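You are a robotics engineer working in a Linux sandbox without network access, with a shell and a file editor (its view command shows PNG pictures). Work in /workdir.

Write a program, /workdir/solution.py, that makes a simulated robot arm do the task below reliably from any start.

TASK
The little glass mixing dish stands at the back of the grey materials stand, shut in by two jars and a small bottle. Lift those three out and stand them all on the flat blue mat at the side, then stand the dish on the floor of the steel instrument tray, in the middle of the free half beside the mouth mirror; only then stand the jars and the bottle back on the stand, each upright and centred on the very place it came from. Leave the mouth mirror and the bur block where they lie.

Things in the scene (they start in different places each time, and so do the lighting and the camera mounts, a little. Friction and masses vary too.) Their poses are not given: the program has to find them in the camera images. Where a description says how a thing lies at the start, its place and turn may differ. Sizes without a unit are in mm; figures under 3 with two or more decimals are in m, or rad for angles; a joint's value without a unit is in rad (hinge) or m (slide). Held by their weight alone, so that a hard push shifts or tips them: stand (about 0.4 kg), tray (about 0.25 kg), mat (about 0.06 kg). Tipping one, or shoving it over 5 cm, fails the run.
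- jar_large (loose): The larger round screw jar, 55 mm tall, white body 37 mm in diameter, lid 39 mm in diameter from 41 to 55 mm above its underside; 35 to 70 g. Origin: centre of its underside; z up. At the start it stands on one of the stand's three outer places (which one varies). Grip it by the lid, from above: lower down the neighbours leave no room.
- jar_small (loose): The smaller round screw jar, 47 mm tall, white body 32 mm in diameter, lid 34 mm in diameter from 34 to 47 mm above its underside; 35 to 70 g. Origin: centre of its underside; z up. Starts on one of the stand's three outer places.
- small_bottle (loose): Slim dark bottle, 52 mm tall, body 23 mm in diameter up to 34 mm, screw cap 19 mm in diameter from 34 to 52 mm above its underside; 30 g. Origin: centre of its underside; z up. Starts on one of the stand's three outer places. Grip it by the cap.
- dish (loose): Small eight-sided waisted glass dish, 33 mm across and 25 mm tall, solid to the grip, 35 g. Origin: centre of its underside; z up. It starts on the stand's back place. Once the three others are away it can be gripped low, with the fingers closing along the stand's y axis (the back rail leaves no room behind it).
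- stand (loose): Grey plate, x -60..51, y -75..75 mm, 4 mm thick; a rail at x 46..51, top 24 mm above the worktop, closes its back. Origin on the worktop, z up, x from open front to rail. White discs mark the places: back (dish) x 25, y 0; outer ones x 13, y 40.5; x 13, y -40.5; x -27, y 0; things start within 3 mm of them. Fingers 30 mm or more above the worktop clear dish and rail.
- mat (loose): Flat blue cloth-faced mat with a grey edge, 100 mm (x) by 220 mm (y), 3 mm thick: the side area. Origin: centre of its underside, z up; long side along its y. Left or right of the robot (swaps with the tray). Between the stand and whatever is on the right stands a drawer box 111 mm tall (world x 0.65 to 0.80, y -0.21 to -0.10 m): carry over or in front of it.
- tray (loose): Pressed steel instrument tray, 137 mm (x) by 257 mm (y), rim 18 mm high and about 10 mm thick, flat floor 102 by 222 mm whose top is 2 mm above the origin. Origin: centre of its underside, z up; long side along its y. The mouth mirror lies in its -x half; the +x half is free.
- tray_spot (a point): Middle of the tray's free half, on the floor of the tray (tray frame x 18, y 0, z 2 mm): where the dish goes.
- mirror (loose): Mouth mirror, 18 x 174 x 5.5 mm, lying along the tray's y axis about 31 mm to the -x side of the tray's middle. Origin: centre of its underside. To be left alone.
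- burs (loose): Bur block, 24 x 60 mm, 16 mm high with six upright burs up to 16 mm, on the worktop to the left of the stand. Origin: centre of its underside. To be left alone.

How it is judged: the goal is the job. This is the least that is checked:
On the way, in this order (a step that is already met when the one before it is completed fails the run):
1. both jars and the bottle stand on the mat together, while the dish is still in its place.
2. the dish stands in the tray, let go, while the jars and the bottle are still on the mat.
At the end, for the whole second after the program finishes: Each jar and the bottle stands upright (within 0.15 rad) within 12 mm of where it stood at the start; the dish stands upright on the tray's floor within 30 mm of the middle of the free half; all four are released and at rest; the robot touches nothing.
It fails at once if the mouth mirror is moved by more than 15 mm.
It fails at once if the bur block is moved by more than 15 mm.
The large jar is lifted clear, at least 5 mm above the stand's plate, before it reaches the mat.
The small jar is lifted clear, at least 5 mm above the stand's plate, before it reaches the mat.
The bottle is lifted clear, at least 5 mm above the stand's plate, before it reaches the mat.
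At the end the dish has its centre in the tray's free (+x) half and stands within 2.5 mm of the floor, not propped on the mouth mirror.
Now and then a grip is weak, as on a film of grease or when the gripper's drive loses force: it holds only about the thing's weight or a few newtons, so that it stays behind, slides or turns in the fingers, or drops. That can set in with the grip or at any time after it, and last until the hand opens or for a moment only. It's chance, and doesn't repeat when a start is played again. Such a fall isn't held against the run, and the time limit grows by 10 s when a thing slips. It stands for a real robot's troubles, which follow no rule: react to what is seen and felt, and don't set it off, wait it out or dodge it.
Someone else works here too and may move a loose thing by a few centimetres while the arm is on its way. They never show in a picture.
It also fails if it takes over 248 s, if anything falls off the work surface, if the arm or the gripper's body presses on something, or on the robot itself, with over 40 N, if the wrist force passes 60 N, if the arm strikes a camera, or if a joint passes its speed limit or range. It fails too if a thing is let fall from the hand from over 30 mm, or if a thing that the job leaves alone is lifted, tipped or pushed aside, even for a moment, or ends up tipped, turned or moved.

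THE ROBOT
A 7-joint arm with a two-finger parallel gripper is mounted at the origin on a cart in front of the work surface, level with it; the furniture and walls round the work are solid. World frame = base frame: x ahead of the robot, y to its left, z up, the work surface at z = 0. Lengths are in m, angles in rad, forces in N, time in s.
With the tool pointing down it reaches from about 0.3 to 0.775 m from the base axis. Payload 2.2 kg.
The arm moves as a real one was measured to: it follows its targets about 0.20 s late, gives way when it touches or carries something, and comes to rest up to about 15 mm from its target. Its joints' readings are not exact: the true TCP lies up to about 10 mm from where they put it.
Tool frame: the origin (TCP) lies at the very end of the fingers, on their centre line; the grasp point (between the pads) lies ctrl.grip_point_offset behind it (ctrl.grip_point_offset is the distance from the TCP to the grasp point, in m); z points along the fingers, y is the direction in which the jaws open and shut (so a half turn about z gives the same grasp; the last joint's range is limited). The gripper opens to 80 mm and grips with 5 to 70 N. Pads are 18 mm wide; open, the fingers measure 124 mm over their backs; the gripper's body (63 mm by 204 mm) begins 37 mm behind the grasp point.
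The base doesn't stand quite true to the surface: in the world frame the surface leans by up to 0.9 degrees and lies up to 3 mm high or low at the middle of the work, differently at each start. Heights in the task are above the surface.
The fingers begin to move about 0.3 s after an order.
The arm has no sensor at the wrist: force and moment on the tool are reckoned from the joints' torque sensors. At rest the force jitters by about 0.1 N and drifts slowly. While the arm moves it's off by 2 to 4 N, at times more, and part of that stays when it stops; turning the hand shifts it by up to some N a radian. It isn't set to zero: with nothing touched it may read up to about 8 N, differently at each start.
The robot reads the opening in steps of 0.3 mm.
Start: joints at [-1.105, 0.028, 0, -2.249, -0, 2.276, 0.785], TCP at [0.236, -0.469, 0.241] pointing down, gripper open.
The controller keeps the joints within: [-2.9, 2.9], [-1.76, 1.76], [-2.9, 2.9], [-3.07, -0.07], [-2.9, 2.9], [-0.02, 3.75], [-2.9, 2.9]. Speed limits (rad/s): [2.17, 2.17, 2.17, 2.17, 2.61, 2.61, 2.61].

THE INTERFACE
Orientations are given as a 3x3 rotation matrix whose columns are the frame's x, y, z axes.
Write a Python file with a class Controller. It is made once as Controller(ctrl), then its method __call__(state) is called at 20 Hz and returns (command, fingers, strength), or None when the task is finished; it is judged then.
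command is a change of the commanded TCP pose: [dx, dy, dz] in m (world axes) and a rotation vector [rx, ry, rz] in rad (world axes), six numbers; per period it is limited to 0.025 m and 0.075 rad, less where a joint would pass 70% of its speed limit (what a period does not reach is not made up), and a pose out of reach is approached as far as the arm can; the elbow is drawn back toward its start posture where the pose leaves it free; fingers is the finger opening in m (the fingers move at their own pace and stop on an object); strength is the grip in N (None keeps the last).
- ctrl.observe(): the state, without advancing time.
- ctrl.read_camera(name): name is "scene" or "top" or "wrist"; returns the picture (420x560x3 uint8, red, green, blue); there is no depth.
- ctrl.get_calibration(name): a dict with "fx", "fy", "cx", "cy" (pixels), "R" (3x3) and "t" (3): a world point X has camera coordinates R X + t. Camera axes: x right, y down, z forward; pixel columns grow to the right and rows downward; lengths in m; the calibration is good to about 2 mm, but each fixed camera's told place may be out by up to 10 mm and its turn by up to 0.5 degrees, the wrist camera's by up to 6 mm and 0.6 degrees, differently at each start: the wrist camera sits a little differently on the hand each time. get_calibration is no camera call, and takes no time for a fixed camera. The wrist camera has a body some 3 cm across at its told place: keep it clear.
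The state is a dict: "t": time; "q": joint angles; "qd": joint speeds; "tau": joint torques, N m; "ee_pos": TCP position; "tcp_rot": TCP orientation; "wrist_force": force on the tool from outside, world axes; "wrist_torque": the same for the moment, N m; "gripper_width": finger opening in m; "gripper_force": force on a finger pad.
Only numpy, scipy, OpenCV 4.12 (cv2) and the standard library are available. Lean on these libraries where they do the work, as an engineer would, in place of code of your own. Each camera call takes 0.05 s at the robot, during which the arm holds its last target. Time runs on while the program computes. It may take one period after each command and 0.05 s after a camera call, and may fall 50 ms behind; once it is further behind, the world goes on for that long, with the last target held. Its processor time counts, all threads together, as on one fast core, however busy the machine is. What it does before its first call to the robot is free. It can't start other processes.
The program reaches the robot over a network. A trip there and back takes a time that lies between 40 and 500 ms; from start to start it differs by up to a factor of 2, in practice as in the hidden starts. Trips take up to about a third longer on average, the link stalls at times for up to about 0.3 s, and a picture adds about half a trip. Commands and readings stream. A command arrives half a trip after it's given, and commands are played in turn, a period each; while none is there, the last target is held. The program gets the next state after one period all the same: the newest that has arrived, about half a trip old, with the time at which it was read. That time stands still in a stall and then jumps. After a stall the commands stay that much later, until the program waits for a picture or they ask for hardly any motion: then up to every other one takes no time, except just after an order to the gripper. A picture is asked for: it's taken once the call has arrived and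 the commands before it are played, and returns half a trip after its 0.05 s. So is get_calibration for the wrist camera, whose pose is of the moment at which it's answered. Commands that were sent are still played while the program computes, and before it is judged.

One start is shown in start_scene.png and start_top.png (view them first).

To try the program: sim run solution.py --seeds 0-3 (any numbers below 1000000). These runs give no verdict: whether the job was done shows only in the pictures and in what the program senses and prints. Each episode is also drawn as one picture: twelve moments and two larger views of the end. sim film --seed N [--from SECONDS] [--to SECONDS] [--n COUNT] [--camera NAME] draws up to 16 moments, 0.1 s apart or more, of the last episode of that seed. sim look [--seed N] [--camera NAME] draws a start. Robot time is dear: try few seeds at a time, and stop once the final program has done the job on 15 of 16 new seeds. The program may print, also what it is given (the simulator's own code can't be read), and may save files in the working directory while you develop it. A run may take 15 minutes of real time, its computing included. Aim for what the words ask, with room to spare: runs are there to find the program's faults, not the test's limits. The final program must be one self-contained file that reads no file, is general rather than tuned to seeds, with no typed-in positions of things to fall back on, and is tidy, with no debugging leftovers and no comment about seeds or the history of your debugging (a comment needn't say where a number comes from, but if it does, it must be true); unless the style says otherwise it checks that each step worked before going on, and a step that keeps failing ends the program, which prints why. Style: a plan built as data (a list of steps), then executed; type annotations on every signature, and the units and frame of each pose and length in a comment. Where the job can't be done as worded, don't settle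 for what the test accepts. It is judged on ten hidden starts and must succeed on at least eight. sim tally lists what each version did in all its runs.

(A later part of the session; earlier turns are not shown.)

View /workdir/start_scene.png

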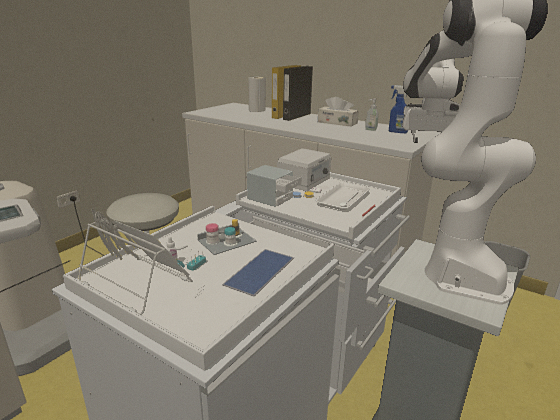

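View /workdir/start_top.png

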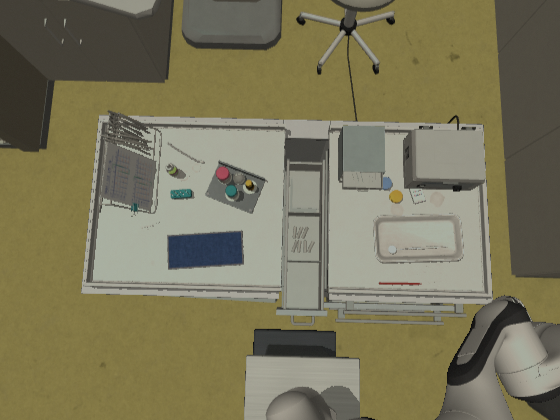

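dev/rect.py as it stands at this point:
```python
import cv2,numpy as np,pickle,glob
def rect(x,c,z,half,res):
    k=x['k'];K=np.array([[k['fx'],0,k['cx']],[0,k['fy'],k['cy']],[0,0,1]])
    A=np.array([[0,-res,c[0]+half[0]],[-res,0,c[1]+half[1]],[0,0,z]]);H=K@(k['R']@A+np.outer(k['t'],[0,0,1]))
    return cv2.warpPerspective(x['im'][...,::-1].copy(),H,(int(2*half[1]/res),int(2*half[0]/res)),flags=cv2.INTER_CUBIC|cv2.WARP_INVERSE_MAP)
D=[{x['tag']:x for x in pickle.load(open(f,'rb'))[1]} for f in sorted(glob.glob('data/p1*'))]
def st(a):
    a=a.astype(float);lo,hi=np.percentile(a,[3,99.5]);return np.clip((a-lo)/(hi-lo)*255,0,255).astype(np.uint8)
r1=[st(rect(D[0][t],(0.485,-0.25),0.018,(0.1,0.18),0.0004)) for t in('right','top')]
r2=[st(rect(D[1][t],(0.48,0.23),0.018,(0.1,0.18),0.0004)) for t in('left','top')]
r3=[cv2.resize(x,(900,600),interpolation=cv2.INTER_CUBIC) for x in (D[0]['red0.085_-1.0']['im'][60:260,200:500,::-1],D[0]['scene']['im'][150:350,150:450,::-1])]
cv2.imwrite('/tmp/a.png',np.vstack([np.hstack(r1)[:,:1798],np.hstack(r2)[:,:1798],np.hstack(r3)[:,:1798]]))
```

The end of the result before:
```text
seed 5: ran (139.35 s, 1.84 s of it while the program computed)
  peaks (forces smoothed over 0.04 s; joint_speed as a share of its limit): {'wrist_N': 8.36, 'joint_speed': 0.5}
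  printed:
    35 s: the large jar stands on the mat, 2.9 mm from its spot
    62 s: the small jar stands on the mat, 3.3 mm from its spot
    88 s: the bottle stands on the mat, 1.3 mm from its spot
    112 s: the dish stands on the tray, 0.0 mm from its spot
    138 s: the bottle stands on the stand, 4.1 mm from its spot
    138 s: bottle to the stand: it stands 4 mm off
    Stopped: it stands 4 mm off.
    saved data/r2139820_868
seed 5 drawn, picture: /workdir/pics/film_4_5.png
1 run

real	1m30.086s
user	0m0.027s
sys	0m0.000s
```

```bash
cd /workdir; cat data/r2139820_868.txt; cat > dev/sheet.py <<'E'
import pickle,sys,cv2,numpy as np
R=pickle.load(open(sys.argv[1],'rb'));idx=[int(i) for i in sys.argv[2].split(',')] if len(sys.argv)>2 else range(len(R['pics']))
ims=[]
for i in idx:
    n,st,rgb,K,rot,sh,hid=R['pics'][i];im=rgb[...,::-1].copy();cv2.drawContours(im,cv2.findContours(hid,0,1)[0],-1,(0,255,0),1);cv2.putText(im,f"{i} t={st['t']:.1f}",(5,20),0,.7,(0,0,255),2);ims.append(im)
c=4 if len(ims)>9 else 3
while len(ims)%c:ims.append(ims[0]*0)
cv2.imwrite('/tmp/a.png',np.vstack([np.hstack(ims[i:i+c]) for i in range(0,len(ims),c)]))
E
python3 dev/sheet.py data/r2139820_868.pkl 1,2,3,4,5,6,7,8,14,15,16,17,19,20,21,22,23,24,27,28
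```

View /tmp/a.png

```text
0.92 PIC 0 top_view
5.44 PIC 1 wrist_view
5.44 fixture mat [ 506.  -312.8   -4.7] 7.57 moved [  9.4 -12.3  -4.7] share [0.57, 0.98]
9.28 PIC 2 wrist_view
9.28 fixture tray [501.8 256.1   7.7] 2.27 moved [10.4  2.5  7.7] share [0.64, 0.75]
11.95 PIC 3 wrist_view
11.95 fixture stand [681.6 164.5   3.7] 4.18 moved [13.7 -0.5  3.7] share [0.42, 0.87]
11.95 thing large jar [652.1 161.2   7.7] moved [-3.6  0.6 -0. ] share 1.00
11.95 home large jar [-26.1  -2.    4. ] [-29.7  -1.1   4. ]
11.95 thing small jar [689.9 206.2   7.7] moved [-4.   0.5 -0. ] share 1.00
11.95 home small jar [15.3 40.2  4. ] [11.3 41.   4. ]
11.95 thing bottle [696.3 127.6   7.7] moved [-4.8 -0.6 -0. ] share 1.00
11.95 home bottle [ 16.8 -37.7   4. ] [ 12.  -37.9   4. ]
11.95 route [642.9 165.  140.    0.    0.    0. ] [647.5 163.1 114.4  65.4   0.    0. ] [652.1 161.2  88.7 130.9   0.    0. ]
13.51 arrived [ -5.3  -1.7  -0.6 -13.1  10.4   0.5]
14.07 PIC 4 wrist_view
14.07 fixture stand [680.4 165.4   3.4] 4.33 moved [-1.2  0.9 -0.3] share [0.91, 0.91]
14.07 thing large jar [650.9 162.1   7.4] moved [ 0.  0. -0.] share 0.96
14.07 room [16.9]
16.38 down [ -0.9  -1.6   1.7   6.2   2.4 -11. ]
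16.38 trimmed [ -0.9  -1.6   1.7   6.2   2.4 -11. ]
16.98 PIC 5 wrist_view
16.98 thing large jar [648.8 162.6   7.4] moved [-2.1  0.4  0. ] share 0.94
18.12 width 38.39 24.99
18.12 in hand [ -1.1   0.  -39.8]
18.70 PIC 6 wrist_view
18.70 thing large jar [648.8 162.6   7.4] moved [0. 0. 0.] share 0.00
19.46 route [656.  164.1  82.1 141.7  -9.8   3.4] [495.5 -58.1  77.7 332.7  -4.9   1.7] [ 514.9 -380.2   73.4  523.6    0.     0. ]
23.56 arrived [ -2.6   2.3  -1.   -3.9  13.7 -20.1]
24.18 PIC 7 wrist_view
24.18 fixture mat [ 504.2 -311.1   -5.5] 7.52 moved [-1.8  1.7 -0.9] share [0.84, 0.84]
26.10 down [-2.7  1.8  1.1  1.1 12.1 22.1]
29.62 trimmed [ 1.2 -0.6 -0.9 -0.5 -2.2  1.1]
32.22 touched True [ 2.3 -0.9  1.7 -0.6 -7.4 -6.3] [ -3.    0.1 -14.6   3.8 -12.5   2.9]
35.34 PIC 8 wrist_view
35.34 fixture mat [ 503.8 -311.5   -6.3] 7.46 moved [-0.3 -0.4 -0.8] share [0.85, 0.85]
35.34 thing large jar [ 515.3 -380.1   -3.3] moved [ 2.6 -1.2 -0. ] share 0.95
35.34 PRINT 35 s: the large jar stands on the mat, 2.9 mm from its spot
35.34 route [ 513.4 -378.7   79.5  526.8  -19.9   -3.4] [541.  -85.8  84.  -63.8  -9.9  -1.7] [ 688.6  207.2   88.5 -654.5    0.     0. ]
39.06 arrived [ -3.7  -2.9  -1.1  23.5 -13.3  -2. ]
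39.63 PIC 9 wrist_view
39.63 fixture stand [679.4 165.2   3.3] 4.07 moved [-1.  -0.2 -0.2] share [0.91, 0.91]
39.63 thing small jar [688.2 207.2   7.3] moved [ 0.4  0.3 -0. ] share 1.00
39.63 room [11.]
42.02 down [ -3.2  -1.4   1.5  -1.    9.7 -22.5]
42.92 trimmed [ 1.2  0.4  0.2 -2.5  0.5 -0.9]
43.44 PIC 10 wrist_view
43.44 thing small jar [686.4 208.2   7.3] moved [-1.8  1.1  0. ] share 1.00
44.53 width 33.16 24.99
44.53 in hand [ -2.5  -0.  -31.2]
45.09 PIC 11 wrist_view
45.09 thing small jar [686.4 208.2   7.3] moved [ 0.  0. -0.] share 0.00
45.83 route [ 694.8  211.4   73.4 -676.1    3.7   24.3] [ 539.3   49.9   69.1 -599.9    1.9   12.1] [ 503.8 -311.5   64.7 -523.6    0.     0. ]
49.88 arrived [ -3.5   1.4  -0.9  -2.9 -10.2 -18.6]
50.33 PIC 12 wrist_view
50.33 fixture mat [ 505.4 -311.    -5.9] 7.59 moved [1.6 0.5 0.4] share [0.65, 0.63]
52.53 down [-2.2  2.   1.2 -0.5 24.7 -0.7]
56.08 trimmed [ 1.1 -0.2 -1.1 -2.3  0.2  3.5]
58.94 touched True [  2.   -0.9   1.   -3.4 -10.1   4.9] [ -3.   -0.4 -14.6  12.4  -4.    5.1]
62.42 PIC 13 wrist_view
62.42 fixture mat [ 505.  -311.    -5.7] 7.53 moved [-0.4 -0.   0.2] share [0.72, 0.72]
62.42 thing small jar [ 507.6 -312.9   -2.7] moved [ 2.6 -2.  -0. ] share 1.00
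62.42 PRINT 62 s: the small jar stands on the mat, 3.3 mm from its spot
62.42 route [ 506.6 -313.6   79.1 -514.6  -14.1   10. ] [ 540.3  -42.7   83.7 -257.3   -7.     5. ] [694.  128.3  88.3   0.    0.    0. ]
65.62 arrived [ -3.6  -0.1  -0.6 -13.9  -7.9   8.8]
66.13 PIC 14 wrist_view
66.13 fixture stand [678.7 163.9   2.8] 4.26 moved [-0.7 -1.3 -0.5] share [0.77, 0.77]
66.13 thing bottle [694.5 127.    6.8] moved [1. 0. 0.] share 0.92
66.13 room [12.]
68.51 down [ -2.9  -2.1   1.9   5.1  20.4 -16.8]
69.61 trimmed [1.2 0.3 0.1 0.7 1.3 0.1]
70.17 PIC 15 wrist_view
70.17 thing bottle [693.2 127.9   6.8] moved [-1.3  0.9 -0. ] share 1.00
71.23 width 18.15 24.97
71.23 in hand [ -2.5   0.  -37. ]
71.76 PIC 16 wrist_view
71.76 thing bottle [693.2 127.9   6.8] moved [ 0.  0. -0.] share 0.00
72.55 route [700.6 130.3  78.7   5.6 -11.1  16.4] [538.4  -6.6  75.  -62.6  -5.6   8.2] [ 496.1 -243.5   71.4 -130.9    0.     0. ]
75.95 arrived [ -3.2   0.7  -0.3  -1.8  -6.2 -20.2]
76.47 PIC 17 wrist_view
76.47 fixture mat [ 506.8 -308.6   -5.6] 7.60 moved [1.8 2.4 0.1] share [0.9, 0.9]
78.64 down [-2.1  1.6  1.3 -2.3 22.7  8.4]
82.29 trimmed [ 0.7  0.2 -1.5 -3.4 -1.   4.5]
84.79 touched True [ 0.7  0.3  1.7 -4.4 -7.2  4.7] [ -2.8  -1.8 -13.4  17.3  -5.6  -4.8]
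88.19 PIC 18 wrist_view
88.19 fixture mat [ 506.3 -309.    -5.6] 7.55 moved [-0.5 -0.4 -0. ] share [0.9, 0.9]
88.19 thing bottle [ 497.7 -240.4   -2.6] moved [0.3 1.2 0. ] share 0.95
88.19 PRINT 88 s: the bottle stands on the mat, 1.3 mm from its spot
88.19 route [ 498.2 -243.    79.5 -118.   -12.8   -0.1] [540.9  11.4  83.6 -21.8  -6.4  -0.1] [703.6 165.8  87.8  74.4   0.    0. ]
91.19 arrived [-3.8 -0.5 -0.8  2.  -6.4 15.6]
91.78 PIC 19 wrist_view
91.78 fixture stand [678.7 163.8   2.9] 4.18 moved [ 0.  -0.1  0.1] share [0.75, 0.75]
91.78 room [11.4]
94.48 down [ -2.7  -3.3   1.8   9.1  20.9 -22.7]
95.47 trimmed [ 1.4 -0.3  0.2 -3.4 -0.2 -6.2]
95.97 PIC 20 wrist_view
97.03 width 31.06 25.00
97.03 in hand [-1.4 -0.  -7.1]
97.47 PIC 21 wrist_view
98.30 route [709.8 169.8  48.6  62.3 -13.7  11.6] [614.8 213.3  51.6  50.9  -6.9   5.8] [519.8 256.8  54.7  39.5   0.    0. ]
100.66 arrived [ 4.8  0.4 -6.8 19.9 13.9 -9.1]
101.21 PIC 22 wrist_view
101.21 fixture tray [500.  257.3   6.8] 2.54 moved [-1.8  1.2 -0.8] share [0.57, 0.59]
103.13 down [-5.2 -3.4  6.6  4.4 -1.5 -2. ]
105.20 trimmed [ 0.7  0.4 -0.  -0.4 -5.   2.6]
108.23 touched False [ 2.   1.2 -6.9 -1.9 -4.8  3.7] [  2.9   4.5  -7.3 -22.8  -7.1   7.9]
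111.68 PIC 23 wrist_view
111.68 fixture tray [501.8 262.5   6.9] 3.09 moved [1.8 5.3 0.1] share [0.74, 0.69]
111.68 PRINT 112 s: the dish stands on the tray, 0.0 mm from its spot
111.68 route [524.3 263.8  91.8  14.8 -11.9  11.6] [ 511.    11.7   85.6 -188.9   -6.     5.8] [ 497.7 -240.4   79.4 -392.7    0.     0. ]
114.85 arrived [ -2.5   1.9  -0.1   4.  -10.6 -15. ]
115.41 PIC 24 wrist_view
115.41 fixture mat [ 507.  -307.9   -5.9] 7.61 moved [ 0.7  1.1 -0.2] share [1.0, 1.0]
115.41 thing bottle [ 498.2 -239.5   -2.9] moved [-0.1 -0.2  0. ] share 0.97
115.41 room [21.]
117.83 down [-1.5  2.5  1.9 -5.8 21.5 14.3]
118.92 trimmed [ 1.5 -0.8  0.1 12.6  0.9  3.2]
119.39 PIC 25 wrist_view
119.39 thing bottle [ 496.6 -239.2   -2.9] moved [-1.6  0.3 -0. ] share 0.94
120.52 width 18.15 24.77
120.52 in hand [ -3.3   0.  -37. ]
121.12 PIC 26 wrist_view
121.12 thing bottle [ 496.6 -239.2   -2.9] moved [ 0.  0. -0.] share 0.00
121.88 route [ 502.1 -244.    69.8 -388.4  -10.8   -5.4] [ 537.8   -8.6   74.8 -194.2   -5.4   -2.7] [693.4 126.9  79.9   0.    0.    0. ]
125.44 arrived [ -4.1   0.1  -1.1 -16.1  -6.3  12.9]
126.02 PIC 27 wrist_view
126.02 fixture stand [678.4 164.2   2.8] 4.20 moved [-0.3  0.4 -0.1] share [0.79, 0.79]
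128.18 down [ -2.8  -2.4   1.5   5.7  20.  -19. ]
131.71 trimmed [ 1.8  0.1 -0.1 -0.2 -0.5  1.3]
134.62 touched True [ 1.2  0.1 -2.5 -0.3 -2.   1.7] [  0.3   2.  -11.4   5.   -9.4  14.9]
137.72 PIC 28 wrist_view
137.72 fixture stand [677.9 164.7   3. ] 4.25 moved [-0.5  0.4  0.2] share [1.0, 1.0]
137.72 thing bottle [696.7 127.6   7.1] moved [ 4.1 -0.2  0. ] share 0.93
137.72 PRINT 138 s: the bottle stands on the stand, 4.1 mm from its spot
137.72 PRINT 138 s: bottle to the stand: it stands 4 mm off
137.72 PRINT Stopped: it stands 4 mm off.
```

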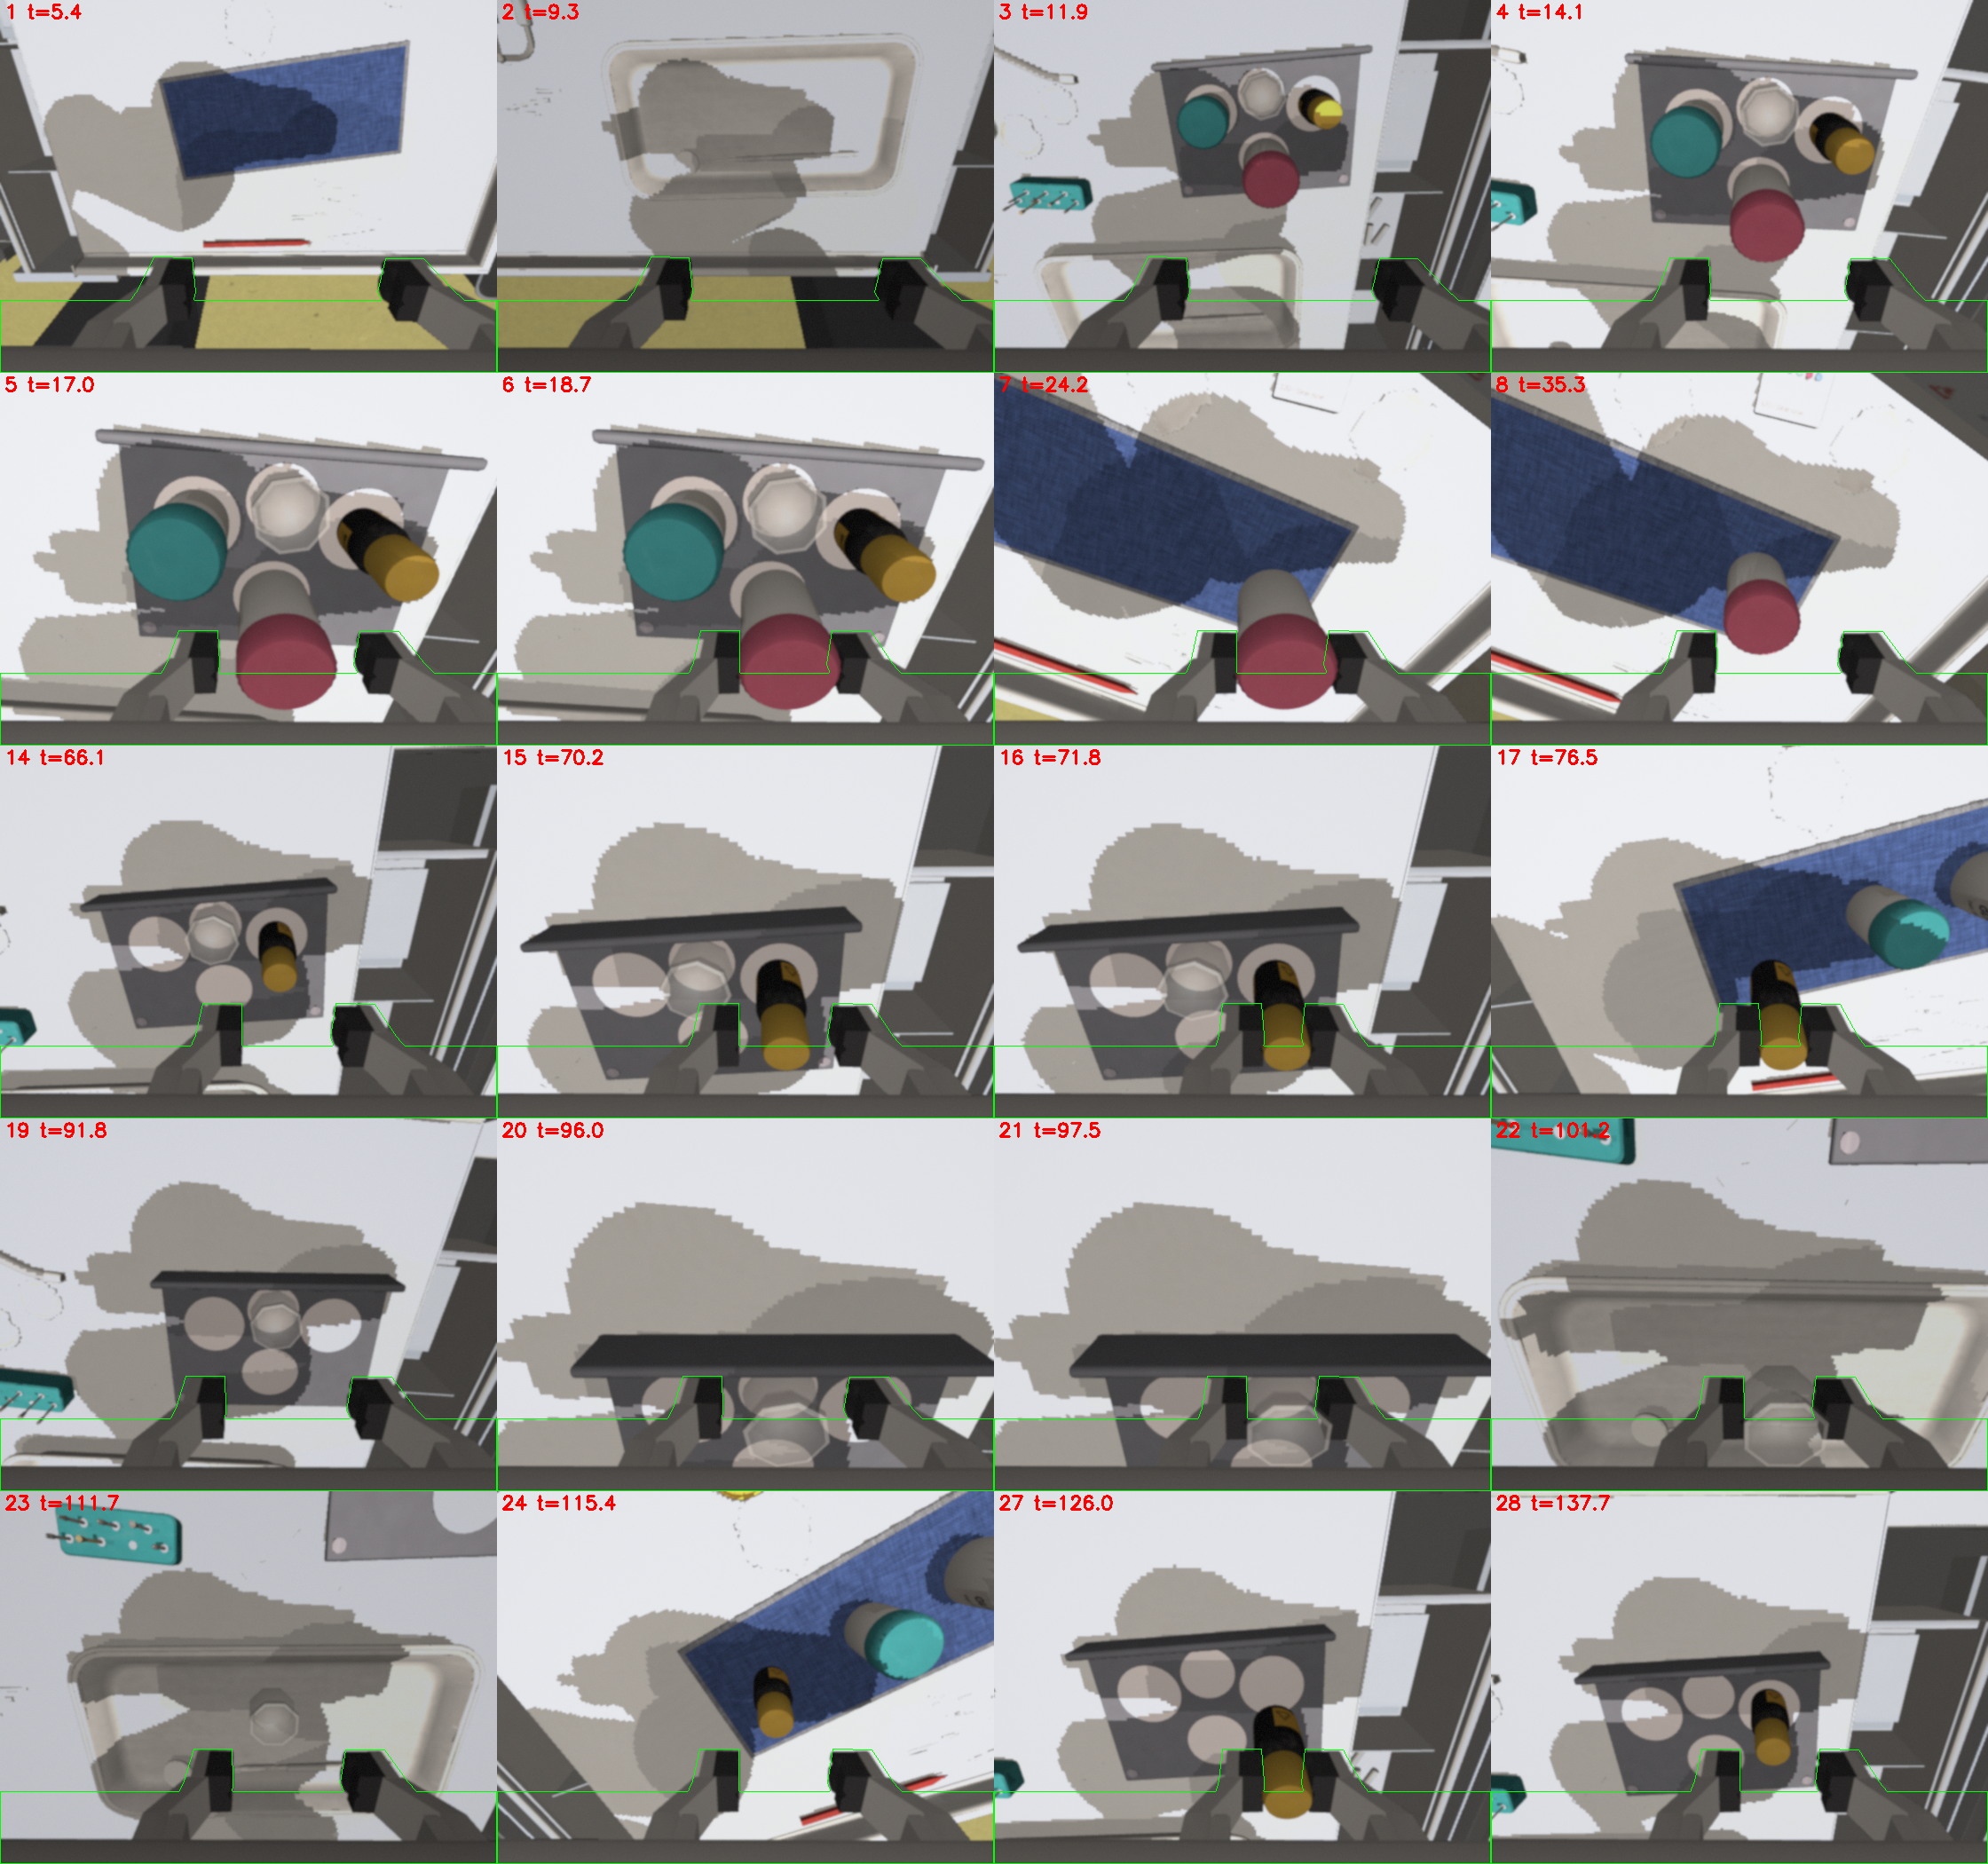

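```bash
cd /workdir; cat > dev/lib.py <<'E'
import pickle,glob,time,sys
def note(*a):pass
for p in(1,2,3):exec(open(f'dev/part{p}.py').read())
def load(f):
    R=pickle.load(open(f,'rb'));return R,[View(*p[2:]) for p in R['pics']]
def draw(im,v,shape,p,s=2,col=(0,255,0)):
    m,n=in_picture(v,shape(p.to_local(v.eye)),p)
    for a in m: cv2.circle(im,tuple(np.rint((a+.5)*s-.5).astype(int)),1,col,-1)
E
cat > dev/t4.py <<'E'
exec(open('dev/lib.py').read())
R,V=load('data/r2139820_868.pkl')
for b in(.003,.0035,.004,.0045):
  for i in(1,7,17,24):
    v=V[i];p,q=refine(v,MAT.image(v),lambda e:rectangle(.05-b,.11-b,.003,.003),Pose(np.array([.506,-.311,-.004]),.132),(6,3,2),.02);print(b,i,np.round(p.pos*1e3,1),round(q,2),end=' | ')
  print()
for i in(1,7,17,24):
    v=V[i];p,q=refine(v,v.shade(),lambda e:rectangle(.05,.11,.002,.003)[:,::-1],Pose(np.array([.506,-.311,-.004]),.132),(3,2,2),.02);print(i,np.round(p.pos*1e3,1),round(q,2),end=' | ')
print()
ims=[]
for i,z in((2,0.002),(2,.018),(23,.002),(23,.018)):
    v=V[i];P=Pose(np.array([.501,.257,0.0]),.04);X,Y=np.meshgrid(np.arange(.08,-.08,-.0004),np.arange(.14,-.14,-.0004),indexing='ij')
    uv=v.project(P.to_world(np.dstack([X,Y,X*0+z]))).astype(np.float32);im=cv2.remap(v.rgb[...,::-1].copy(),uv,None,cv2.INTER_CUBIC)
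    hx,hy=(.05,.11) if z<.01 else(.0615,.1215)
    for sx in(-1,1):
      for sy in(-1,1):
        u,w=int((.14-sy*hy)/.0004),int((.08-sx*hx)/.0004);cv2.line(im,(u,200-20),(u,220),(0,0,255));cv2.line(im,(330,w),(370,w),(0,0,255))
    ims.append(im)
d=[]
for i,c in((3,(300,105)),(19,(310,230)),(23,(310,255)),(22,(330,340))):
    a=V[i].rgb[c[1]-50:c[1]+50,c[0]-50:c[0]+50,::-1].astype(float);a=(a-a.min())/(np.percentile(a,99)-a.min());d.append(cv2.resize(np.clip(a*255,0,255).astype(np.uint8),(350,350),interpolation=cv2.INTER_CUBIC))
W=ims[0].shape[1]*2
cv2.imwrite('/tmp/a.png',np.vstack([np.hstack(ims[:2])[:,:1400],np.hstack(ims[2:])[:,:1400],np.hstack(d)]))
for st,s,o in R['log']:
    if 24.2<st['t']<36: print(round(st['t'],2),np.round(s[:3]*1e3,1),np.round(st['ee_pos']*1e3,1),np.round(st['wrist_force'],1),round(abs(st['qd']).max(),3),o,round(st['gripper_width']*1e3,1),round(st['gripper_force'],1))
E
python3 dev/t4.py | awk 'NR<6 || NR%2'
```

View /tmp/a.png

```text
0.003 1 [ 506.  -312.8   -4.7] 0.99 | 0.003 7 [ 504.  -311.9   -7.1] 0.87 | 0.003 17 [ 506.9 -308.6   -5.4] 0.92 | 0.003 24 [ 506.9 -307.8   -6.1] 1.0 | 
0.0035 1 [ 506.4 -312.6   -3.3] 1.0 | 0.0035 7 [ 504.7 -311.4   -5.3] 0.89 | 0.0035 17 [ 507.7 -308.5   -3.7] 0.93 | 0.0035 24 [ 507.8 -307.9   -4.3] 1.0 | 
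0.004 1 [ 506.8 -312.4   -1.5] 1.0 | 0.004 7 [ 505.3 -310.9   -3.5] 0.89 | 0.004 17 [ 508.5 -308.3   -1.9] 0.91 | 0.004 24 [ 508.6 -307.9   -2.4] 1.0 | 
0.0045 1 [ 5.071e+02 -3.121e+02  2.000e-01] 1.0 | 0.0045 7 [ 506.  -310.3   -1.6] 0.9 | 0.0045 17 [ 5.093e+02 -3.081e+02 -1.000e-01] 0.93 | 0.0045 24 [ 5.094e+02 -3.079e+02 -5.000e-01] 1.0 | 
1 [ 506.9 -312.3   -1.9] 1.0 | 7 [ 505.5 -310.5   -3.4] 0.91 | 17 [ 503.2 -310.9   -9.5] 0.92 | 24 [ 503.3 -309.6  -10.2] 0.99 | 
24.32 [ 516.1 -380.3   73.4] [ 512.7 -377.8   72.7] [-2.  -8.1 -0.7] 0.001 0.0 38.4 25.0
24.43 [ 516.2 -380.4   73.4] [ 512.7 -377.8   72.7] [-2.1 -8.1 -0.7] 0.002 0.0 38.4 25.0
24.52 [ 516.2 -380.4   72.8] [ 512.7 -377.8   72.7] [-2.1 -8.1 -0.7] 0.001 0.0 38.4 25.0
24.63 [ 516.2 -380.4   71. ] [ 512.8 -377.8   72.7] [-2.2 -8.2 -0.9] 0.002 0.0 38.4 25.0
24.73 [ 516.2 -380.4   67.4] [ 512.7 -377.5   72.7] [-2.2 -8.2 -0.8] 0.088 0.0 38.4 25.0
24.78 [ 516.2 -380.4   62. ] [ 512.7 -377.1   72.7] [-1.3 -7.2 -1.6] 0.119 0.0 38.4 25.0
24.93 [ 516.2 -380.4   55.5] [ 513.  -377.9   73.3] [-1.  -7.6 -2.6] 0.056 0.0 38.4 25.0
25.03 [ 516.2 -380.4   49.9] [ 513.  -378.7   73.2] [-0.6 -7.5 -1.6] 0.028 0.0 38.4 25.0
25.13 [ 516.2 -380.4   45.9] [ 512.9 -378.9   72.5] [ 0.  -8.2 -1.2] 0.02 0.0 38.4 25.0
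25.23 [ 516.2 -380.4   43.7] [ 512.8 -378.4   71.1] [ 0.1 -8.4 -1.7] 0.035 0.0 38.4 25.0
25.32 [ 516.2 -380.4   43. ] [ 512.5 -377.7   68.7] [-1.8 -7.  -1.6] 0.062 0.0 38.4 25.0
25.42 [ 516.2 -380.4   42.9] [ 511.9 -376.9   65. ] [-1.2 -7.5 -0.6] 0.09 0.0 38.4 25.0
25.51 [ 516.2 -380.4   42.9] [ 511.  -376.1   60.1] [-0.4 -7.6 -0.5] 0.112 0.0 38.4 25.0
25.6 [ 516.2 -380.4   42.9] [ 510.4 -375.6   54.8] [-1.4 -7.6 -0.5] 0.118 0.0 38.4 25.0
26.1 [ 516.3 -380.4   42.9] [ 511.3 -376.1   43.4] [-0.5 -7.2 -0.8] 0.009 0.0 38.4 25.0
26.2 [ 518.1 -381.6   42.1] [ 511.6 -376.3   43.6] [-0.5 -7.4 -0.7] 0.006 0.0 38.4 25.0
26.3 [ 519.  -382.1   41.8] [ 511.7 -376.4   43.7] [-0.5 -7.2 -1.2] 0.003 0.0 38.4 25.0
26.42 [ 519.  -382.1   41.8] [ 511.7 -376.4   43.7] [-0.3 -7.1 -1.2] 0.002 0.0 38.4 25.0
26.5 [ 519.  -382.1   41.8] [ 511.7 -376.4   43.7] [-0.2 -7.2 -1.1] 0.001 0.0 38.4 25.0
26.6 [ 519.  -382.1   41.8] [ 511.8 -376.4   43.7] [-0.5 -6.9 -1.2] 0.022 0.0 38.4 25.0
27.03 [ 518.2 -381.7   41.5] [ 515.7 -379.1   42.7] [-1.4 -5.7 -1. ] 0.006 0.0 38.4 25.0
27.16 [ 517.3 -381.1   41.2] [ 515.7 -379.1   42.7] [-1.1 -5.9 -1.2] 0.002 0.0 38.4 25.0
27.27 [ 517.3 -381.1   41.2] [ 515.8 -379.1   42.7] [-1.4 -5.8 -1.1] 0.001 0.0 38.4 25.0
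27.37 [ 517.3 -381.1   41.2] [ 515.8 -379.    42.7] [-1.3 -5.9 -1.2] 0.002 0.0 38.4 25.0
27.45 [ 517.3 -381.1   41.2] [ 515.8 -379.    42.7] [-1.4 -5.9 -1.1] 0.001 0.0 38.4 25.0
28.03 [ 516.5 -380.6   41.2] [ 516.  -379.1   42.3] [-1.5 -6.3 -1.2] 0.003 0.0 38.4 25.0
28.12 [ 515.4 -379.9   41.1] [ 516.  -379.1   42.3] [-1.6 -6.2 -1.4] 0.004 0.0 38.4 25.0
28.17 [ 515.4 -379.9   41.1] [ 516.  -379.1   42.3] [-1.6 -6.4 -1.5] 0.001 0.0 38.4 25.0
28.34 [ 515.4 -379.9   41.1] [ 516.  -379.1   42.3] [-1.5 -6.3 -1.5] 0.002 0.0 38.4 25.0
28.44 [ 515.4 -379.9   41.1] [ 516.  -379.1   42.3] [-1.5 -6.4 -1.4] 0.001 0.0 38.4 25.0
28.82 [ 514.6 -379.4   41.1] [ 516.  -379.1   42.2] [-1.7 -6.4 -1.2] 0.001 0.0 38.4 25.0
28.92 [ 513.4 -378.7   41.1] [ 516.  -379.1   42.2] [-1.7 -6.4 -1.2] 0.002 0.0 38.4 25.0
29.03 [ 513.4 -378.7   41.1] [ 516.  -379.1   42.2] [-1.8 -6.3 -1.2] 0.002 0.0 38.4 25.0
29.15 [ 513.4 -378.7   41.1] [ 516.  -379.1   42.2] [-1.8 -6.4 -1.3] 0.001 0.0 38.4 25.0
29.22 [ 513.4 -378.7   41.1] [ 516.  -379.1   42.2] [-1.7 -6.3 -1.3] 0.002 0.0 38.4 25.0
29.67 [ 513.4 -378.7   41.1] [ 515.2 -378.5   41.3] [-2.1 -7.  -1.1] 0.003 0.0 38.4 25.0
29.77 [ 513.4 -378.7   41. ] [ 515.1 -378.5   41.2] [-2.3 -7.2 -1.1] 0.001 0.0 38.4 25.0
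29.87 [ 513.4 -378.7   40.6] [ 515.2 -378.5   41.2] [-2.4 -7.3 -0.9] 0.002 0.0 38.4 25.0
29.98 [ 513.4 -378.7   40. ] [ 515.2 -378.5   41.2] [-2.4 -7.3 -0.7] 0.001 0.0 38.4 25.0
30.05 [ 513.4 -378.7   39.1] [ 515.2 -378.5   41.2] [-2.3 -7.3 -0.7] 0.001 0.0 38.4 25.0
30.15 [ 513.4 -378.7   38.1] [ 515.2 -378.5   41.2] [-2.3 -7.2 -0.8] 0.001 0.0 38.4 25.0
30.25 [ 513.4 -378.7   37.1] [ 515.1 -378.5   41.3] [-2.2 -7.3 -0.8] 0.001 0.0 38.4 25.0
30.34 [ 513.4 -378.7   36.1] [ 515.1 -378.5   41.2] [-2.2 -7.  -0.9] 0.004 0.0 38.4 25.0
30.43 [ 513.4 -378.7   35.1] [ 515.1 -378.4   41.1] [-1.7 -7.  -0.7] 0.005 0.0 38.4 25.0
30.53 [ 513.4 -378.7   34.1] [ 514.9 -378.3   40.9] [-1.4 -6.8 -0.6] 0.01 0.0 38.4 25.0
30.67 [ 513.4 -378.7   33.1] [ 514.8 -378.2   40.1] [-1.3 -6.8 -0.5] 0.015 0.0 38.4 25.0
30.77 [ 513.4 -378.7   32.1] [ 514.8 -378.1   39.3] [-1.6 -5.6  1.2] 0.027 0.0 38.4 25.0
30.87 [ 513.4 -378.7   31.1] [ 515.  -378.2   39.4] [-1.8 -6.3  0.3] 0.003 0.0 38.4 25.0
30.97 [ 513.4 -378.7   30.1] [ 515.  -378.2   39.4] [-1.5 -6.3  0.1] 0.005 0.0 38.4 25.0
31.07 [ 513.4 -378.7   29.1] [ 515.1 -378.2   39.3] [-1.4 -6.2  1. ] 0.006 0.0 38.4 25.0
31.18 [ 513.4 -378.7   28.1] [ 515.2 -378.2   39.3] [-1.7 -6.1  1.5] 0.008 0.0 38.4 25.0
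31.25 [ 513.4 -378.7   27.1] [ 515.3 -378.3   39.2] [-2.1 -6.2  2.4] 0.009 0.0 38.4 25.0
31.35 [ 513.4 -378.7   26.1] [ 515.4 -378.3   39.2] [-2.2 -6.1  3. ] 0.008 0.0 38.4 25.0
31.48 [ 513.4 -378.7   25.2] [ 515.6 -378.4   39.2] [-1.8 -6.1  3. ] 0.008 0.0 38.4 25.0
31.54 [ 513.4 -378.7   24.3] [ 515.6 -378.4   39.1] [-2.2 -6.2  3.8] 0.009 0.0 38.4 25.0
31.63 [ 513.4 -378.7   24.3] [ 515.7 -378.5   39.1] [-2.4 -6.3  4. ] 0.01 0.0 38.4 25.0
31.68 [ 513.4 -378.7   24.3] [ 515.8 -378.5   39.1] [-2.5 -6.2  4.2] 0.007 0.0 38.4 25.0
31.84 [ 513.4 -378.7   24.3] [ 516.  -378.6   39. ] [-2.5 -6.5  5.4] 0.008 0.0 38.4 25.0
32.27 [ 513.4 -378.7   24.3] [ 516.4 -378.8   38.9] [-2.7 -6.6  6.8] 0.002 0.053 38.4 25.0
32.34 [ 513.4 -378.7   24.3] [ 516.4 -378.8   38.9] [-2.7 -6.7  6.9] 0.001 0.053 38.4 25.0
32.44 [ 513.4 -378.7   24.3] [ 516.4 -378.8   38.9] [-2.7 -6.7  6.9] 0.002 0.053 38.4 25.0
32.56 [ 513.4 -378.7   24.3] [ 516.4 -378.8   38.9] [-2.8 -6.7  6.8] 0.001 0.053 38.4 25.0
32.66 [ 513.4 -378.7   24.3] [ 516.4 -378.8   38.9] [-2.8 -6.8  7. ] 0.001 0.053 38.4 25.0
32.74 [ 513.4 -378.7   24.3] [ 516.4 -378.8   38.9] [-2.8 -6.7  6.9] 0.002 0.053 38.4 25.0
32.84 [ 513.4 -378.7   24.3] [ 516.4 -378.8   38.9] [-2.7 -6.7  6.7] 0.002 0.053 38.4 25.0
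32.98 [ 513.4 -378.7   24.3] [ 515.4 -378.1   35.4] [-1.  -6.5  0.2] 0.096 0.053 46.1 0.0
33.02 [ 513.4 -378.7   24.3] [ 514.7 -377.7   32.5] [-0.9 -7.1  0.7] 0.102 0.053 50.3 0.0
33.16 [ 513.4 -378.7   24.6] [ 513.3 -376.9   26.3] [ 1.6 -7.6 -1.1] 0.053 0.053 52.7 0.0
33.26 [ 513.4 -378.7   26.4] [ 512.9 -376.7   24.5] [ 2.1 -7.6 -0.7] 0.01 0.053 53.0 0.0
33.34 [ 513.4 -378.7   30.8] [ 512.9 -376.6   24.5] [ 1.9 -7.4 -0.7] 0.012 0.053 53.0 0.0
33.44 [ 513.4 -378.7   38.3] [ 513.  -376.7   24.5] [ 1.7 -7.4 -0.9] 0.002 0.053 53.0 0.0
33.56 [ 513.4 -378.7   48.5] [ 513.1 -376.6   24.5] [ 1.7 -7.5 -1.1] 0.002 0.053 53.0 0.0
33.66 [ 513.4 -378.7   59.7] [ 513.1 -376.6   24.5] [ 1.6 -7.5 -1.2] 0.002 0.053 53.0 0.0
33.75 [ 513.4 -378.7   68.9] [ 513.1 -376.6   24.5] [ 1.6 -7.6 -1.1] 0.001 0.053 53.0 0.0
33.87 [ 513.4 -378.7   75.2] [ 513.1 -376.7   24.6] [ 1.8 -7.5 -1.3] 0.003 0.053 53.0 0.0
33.94 [ 513.4 -378.7   78.5] [ 513.4 -376.9   25.4] [ 1.1 -7.4 -1.1] 0.034 0.053 53.0 0.0
34.08 [ 513.4 -378.7   79.5] [ 515.9 -378.7   31.8] [-0.4 -4.9 -1. ] 0.117 0.053 53.0 0.0
34.17 [ 513.4 -378.7   79.5] [ 518.4 -380.5   40.8] [ 0.4 -7.3 -0.4] 0.177 0.053 53.0 0.0
34.24 [ 513.4 -378.7   79.5] [ 519.6 -381.4   47.9] [-0.3 -6.  -1.3] 0.198 0.053 53.0 0.0
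34.34 [ 513.4 -378.7   79.5] [ 521.  -382.4   58.2] [-0.7 -7.  -1.2] 0.16 0.053 53.0 0.0
34.82 [ 513.4 -378.7   79.5] [ 521.4 -382.7   73.7] [-1.4 -6.7 -1. ] 0.011 0.054000000000000006 53.0 0.0
35.47 [ 513.2 -376.6   79.6] [ 520.8 -382.3   73.2] [-1.  -6.6 -0.9] 0.001 0.054000000000000006 53.0 0.0
35.62 [ 512.5 -369.2   79.7] [ 520.8 -382.3   73.2] [-1.  -6.5 -0.9] 0.001 0.054000000000000006 53.0 0.0
35.73 [ 511.2 -354.5   79.9] [ 520.8 -382.3   73.2] [-0.9 -6.6 -0.8] 0.001 0.054000000000000006 53.0 0.0
35.83 [ 509.8 -332.5   80.2] [ 520.8 -382.3   73.2] [-1.  -6.7 -1. ] 0.002 0.054000000000000006 53.0 0.0
35.92 [ 509.  -305.1   80.6] [ 520.8 -382.3   73.1] [-0.9 -6.6 -1. ] 0.002 0.054000000000000006 53.0 0.0
```

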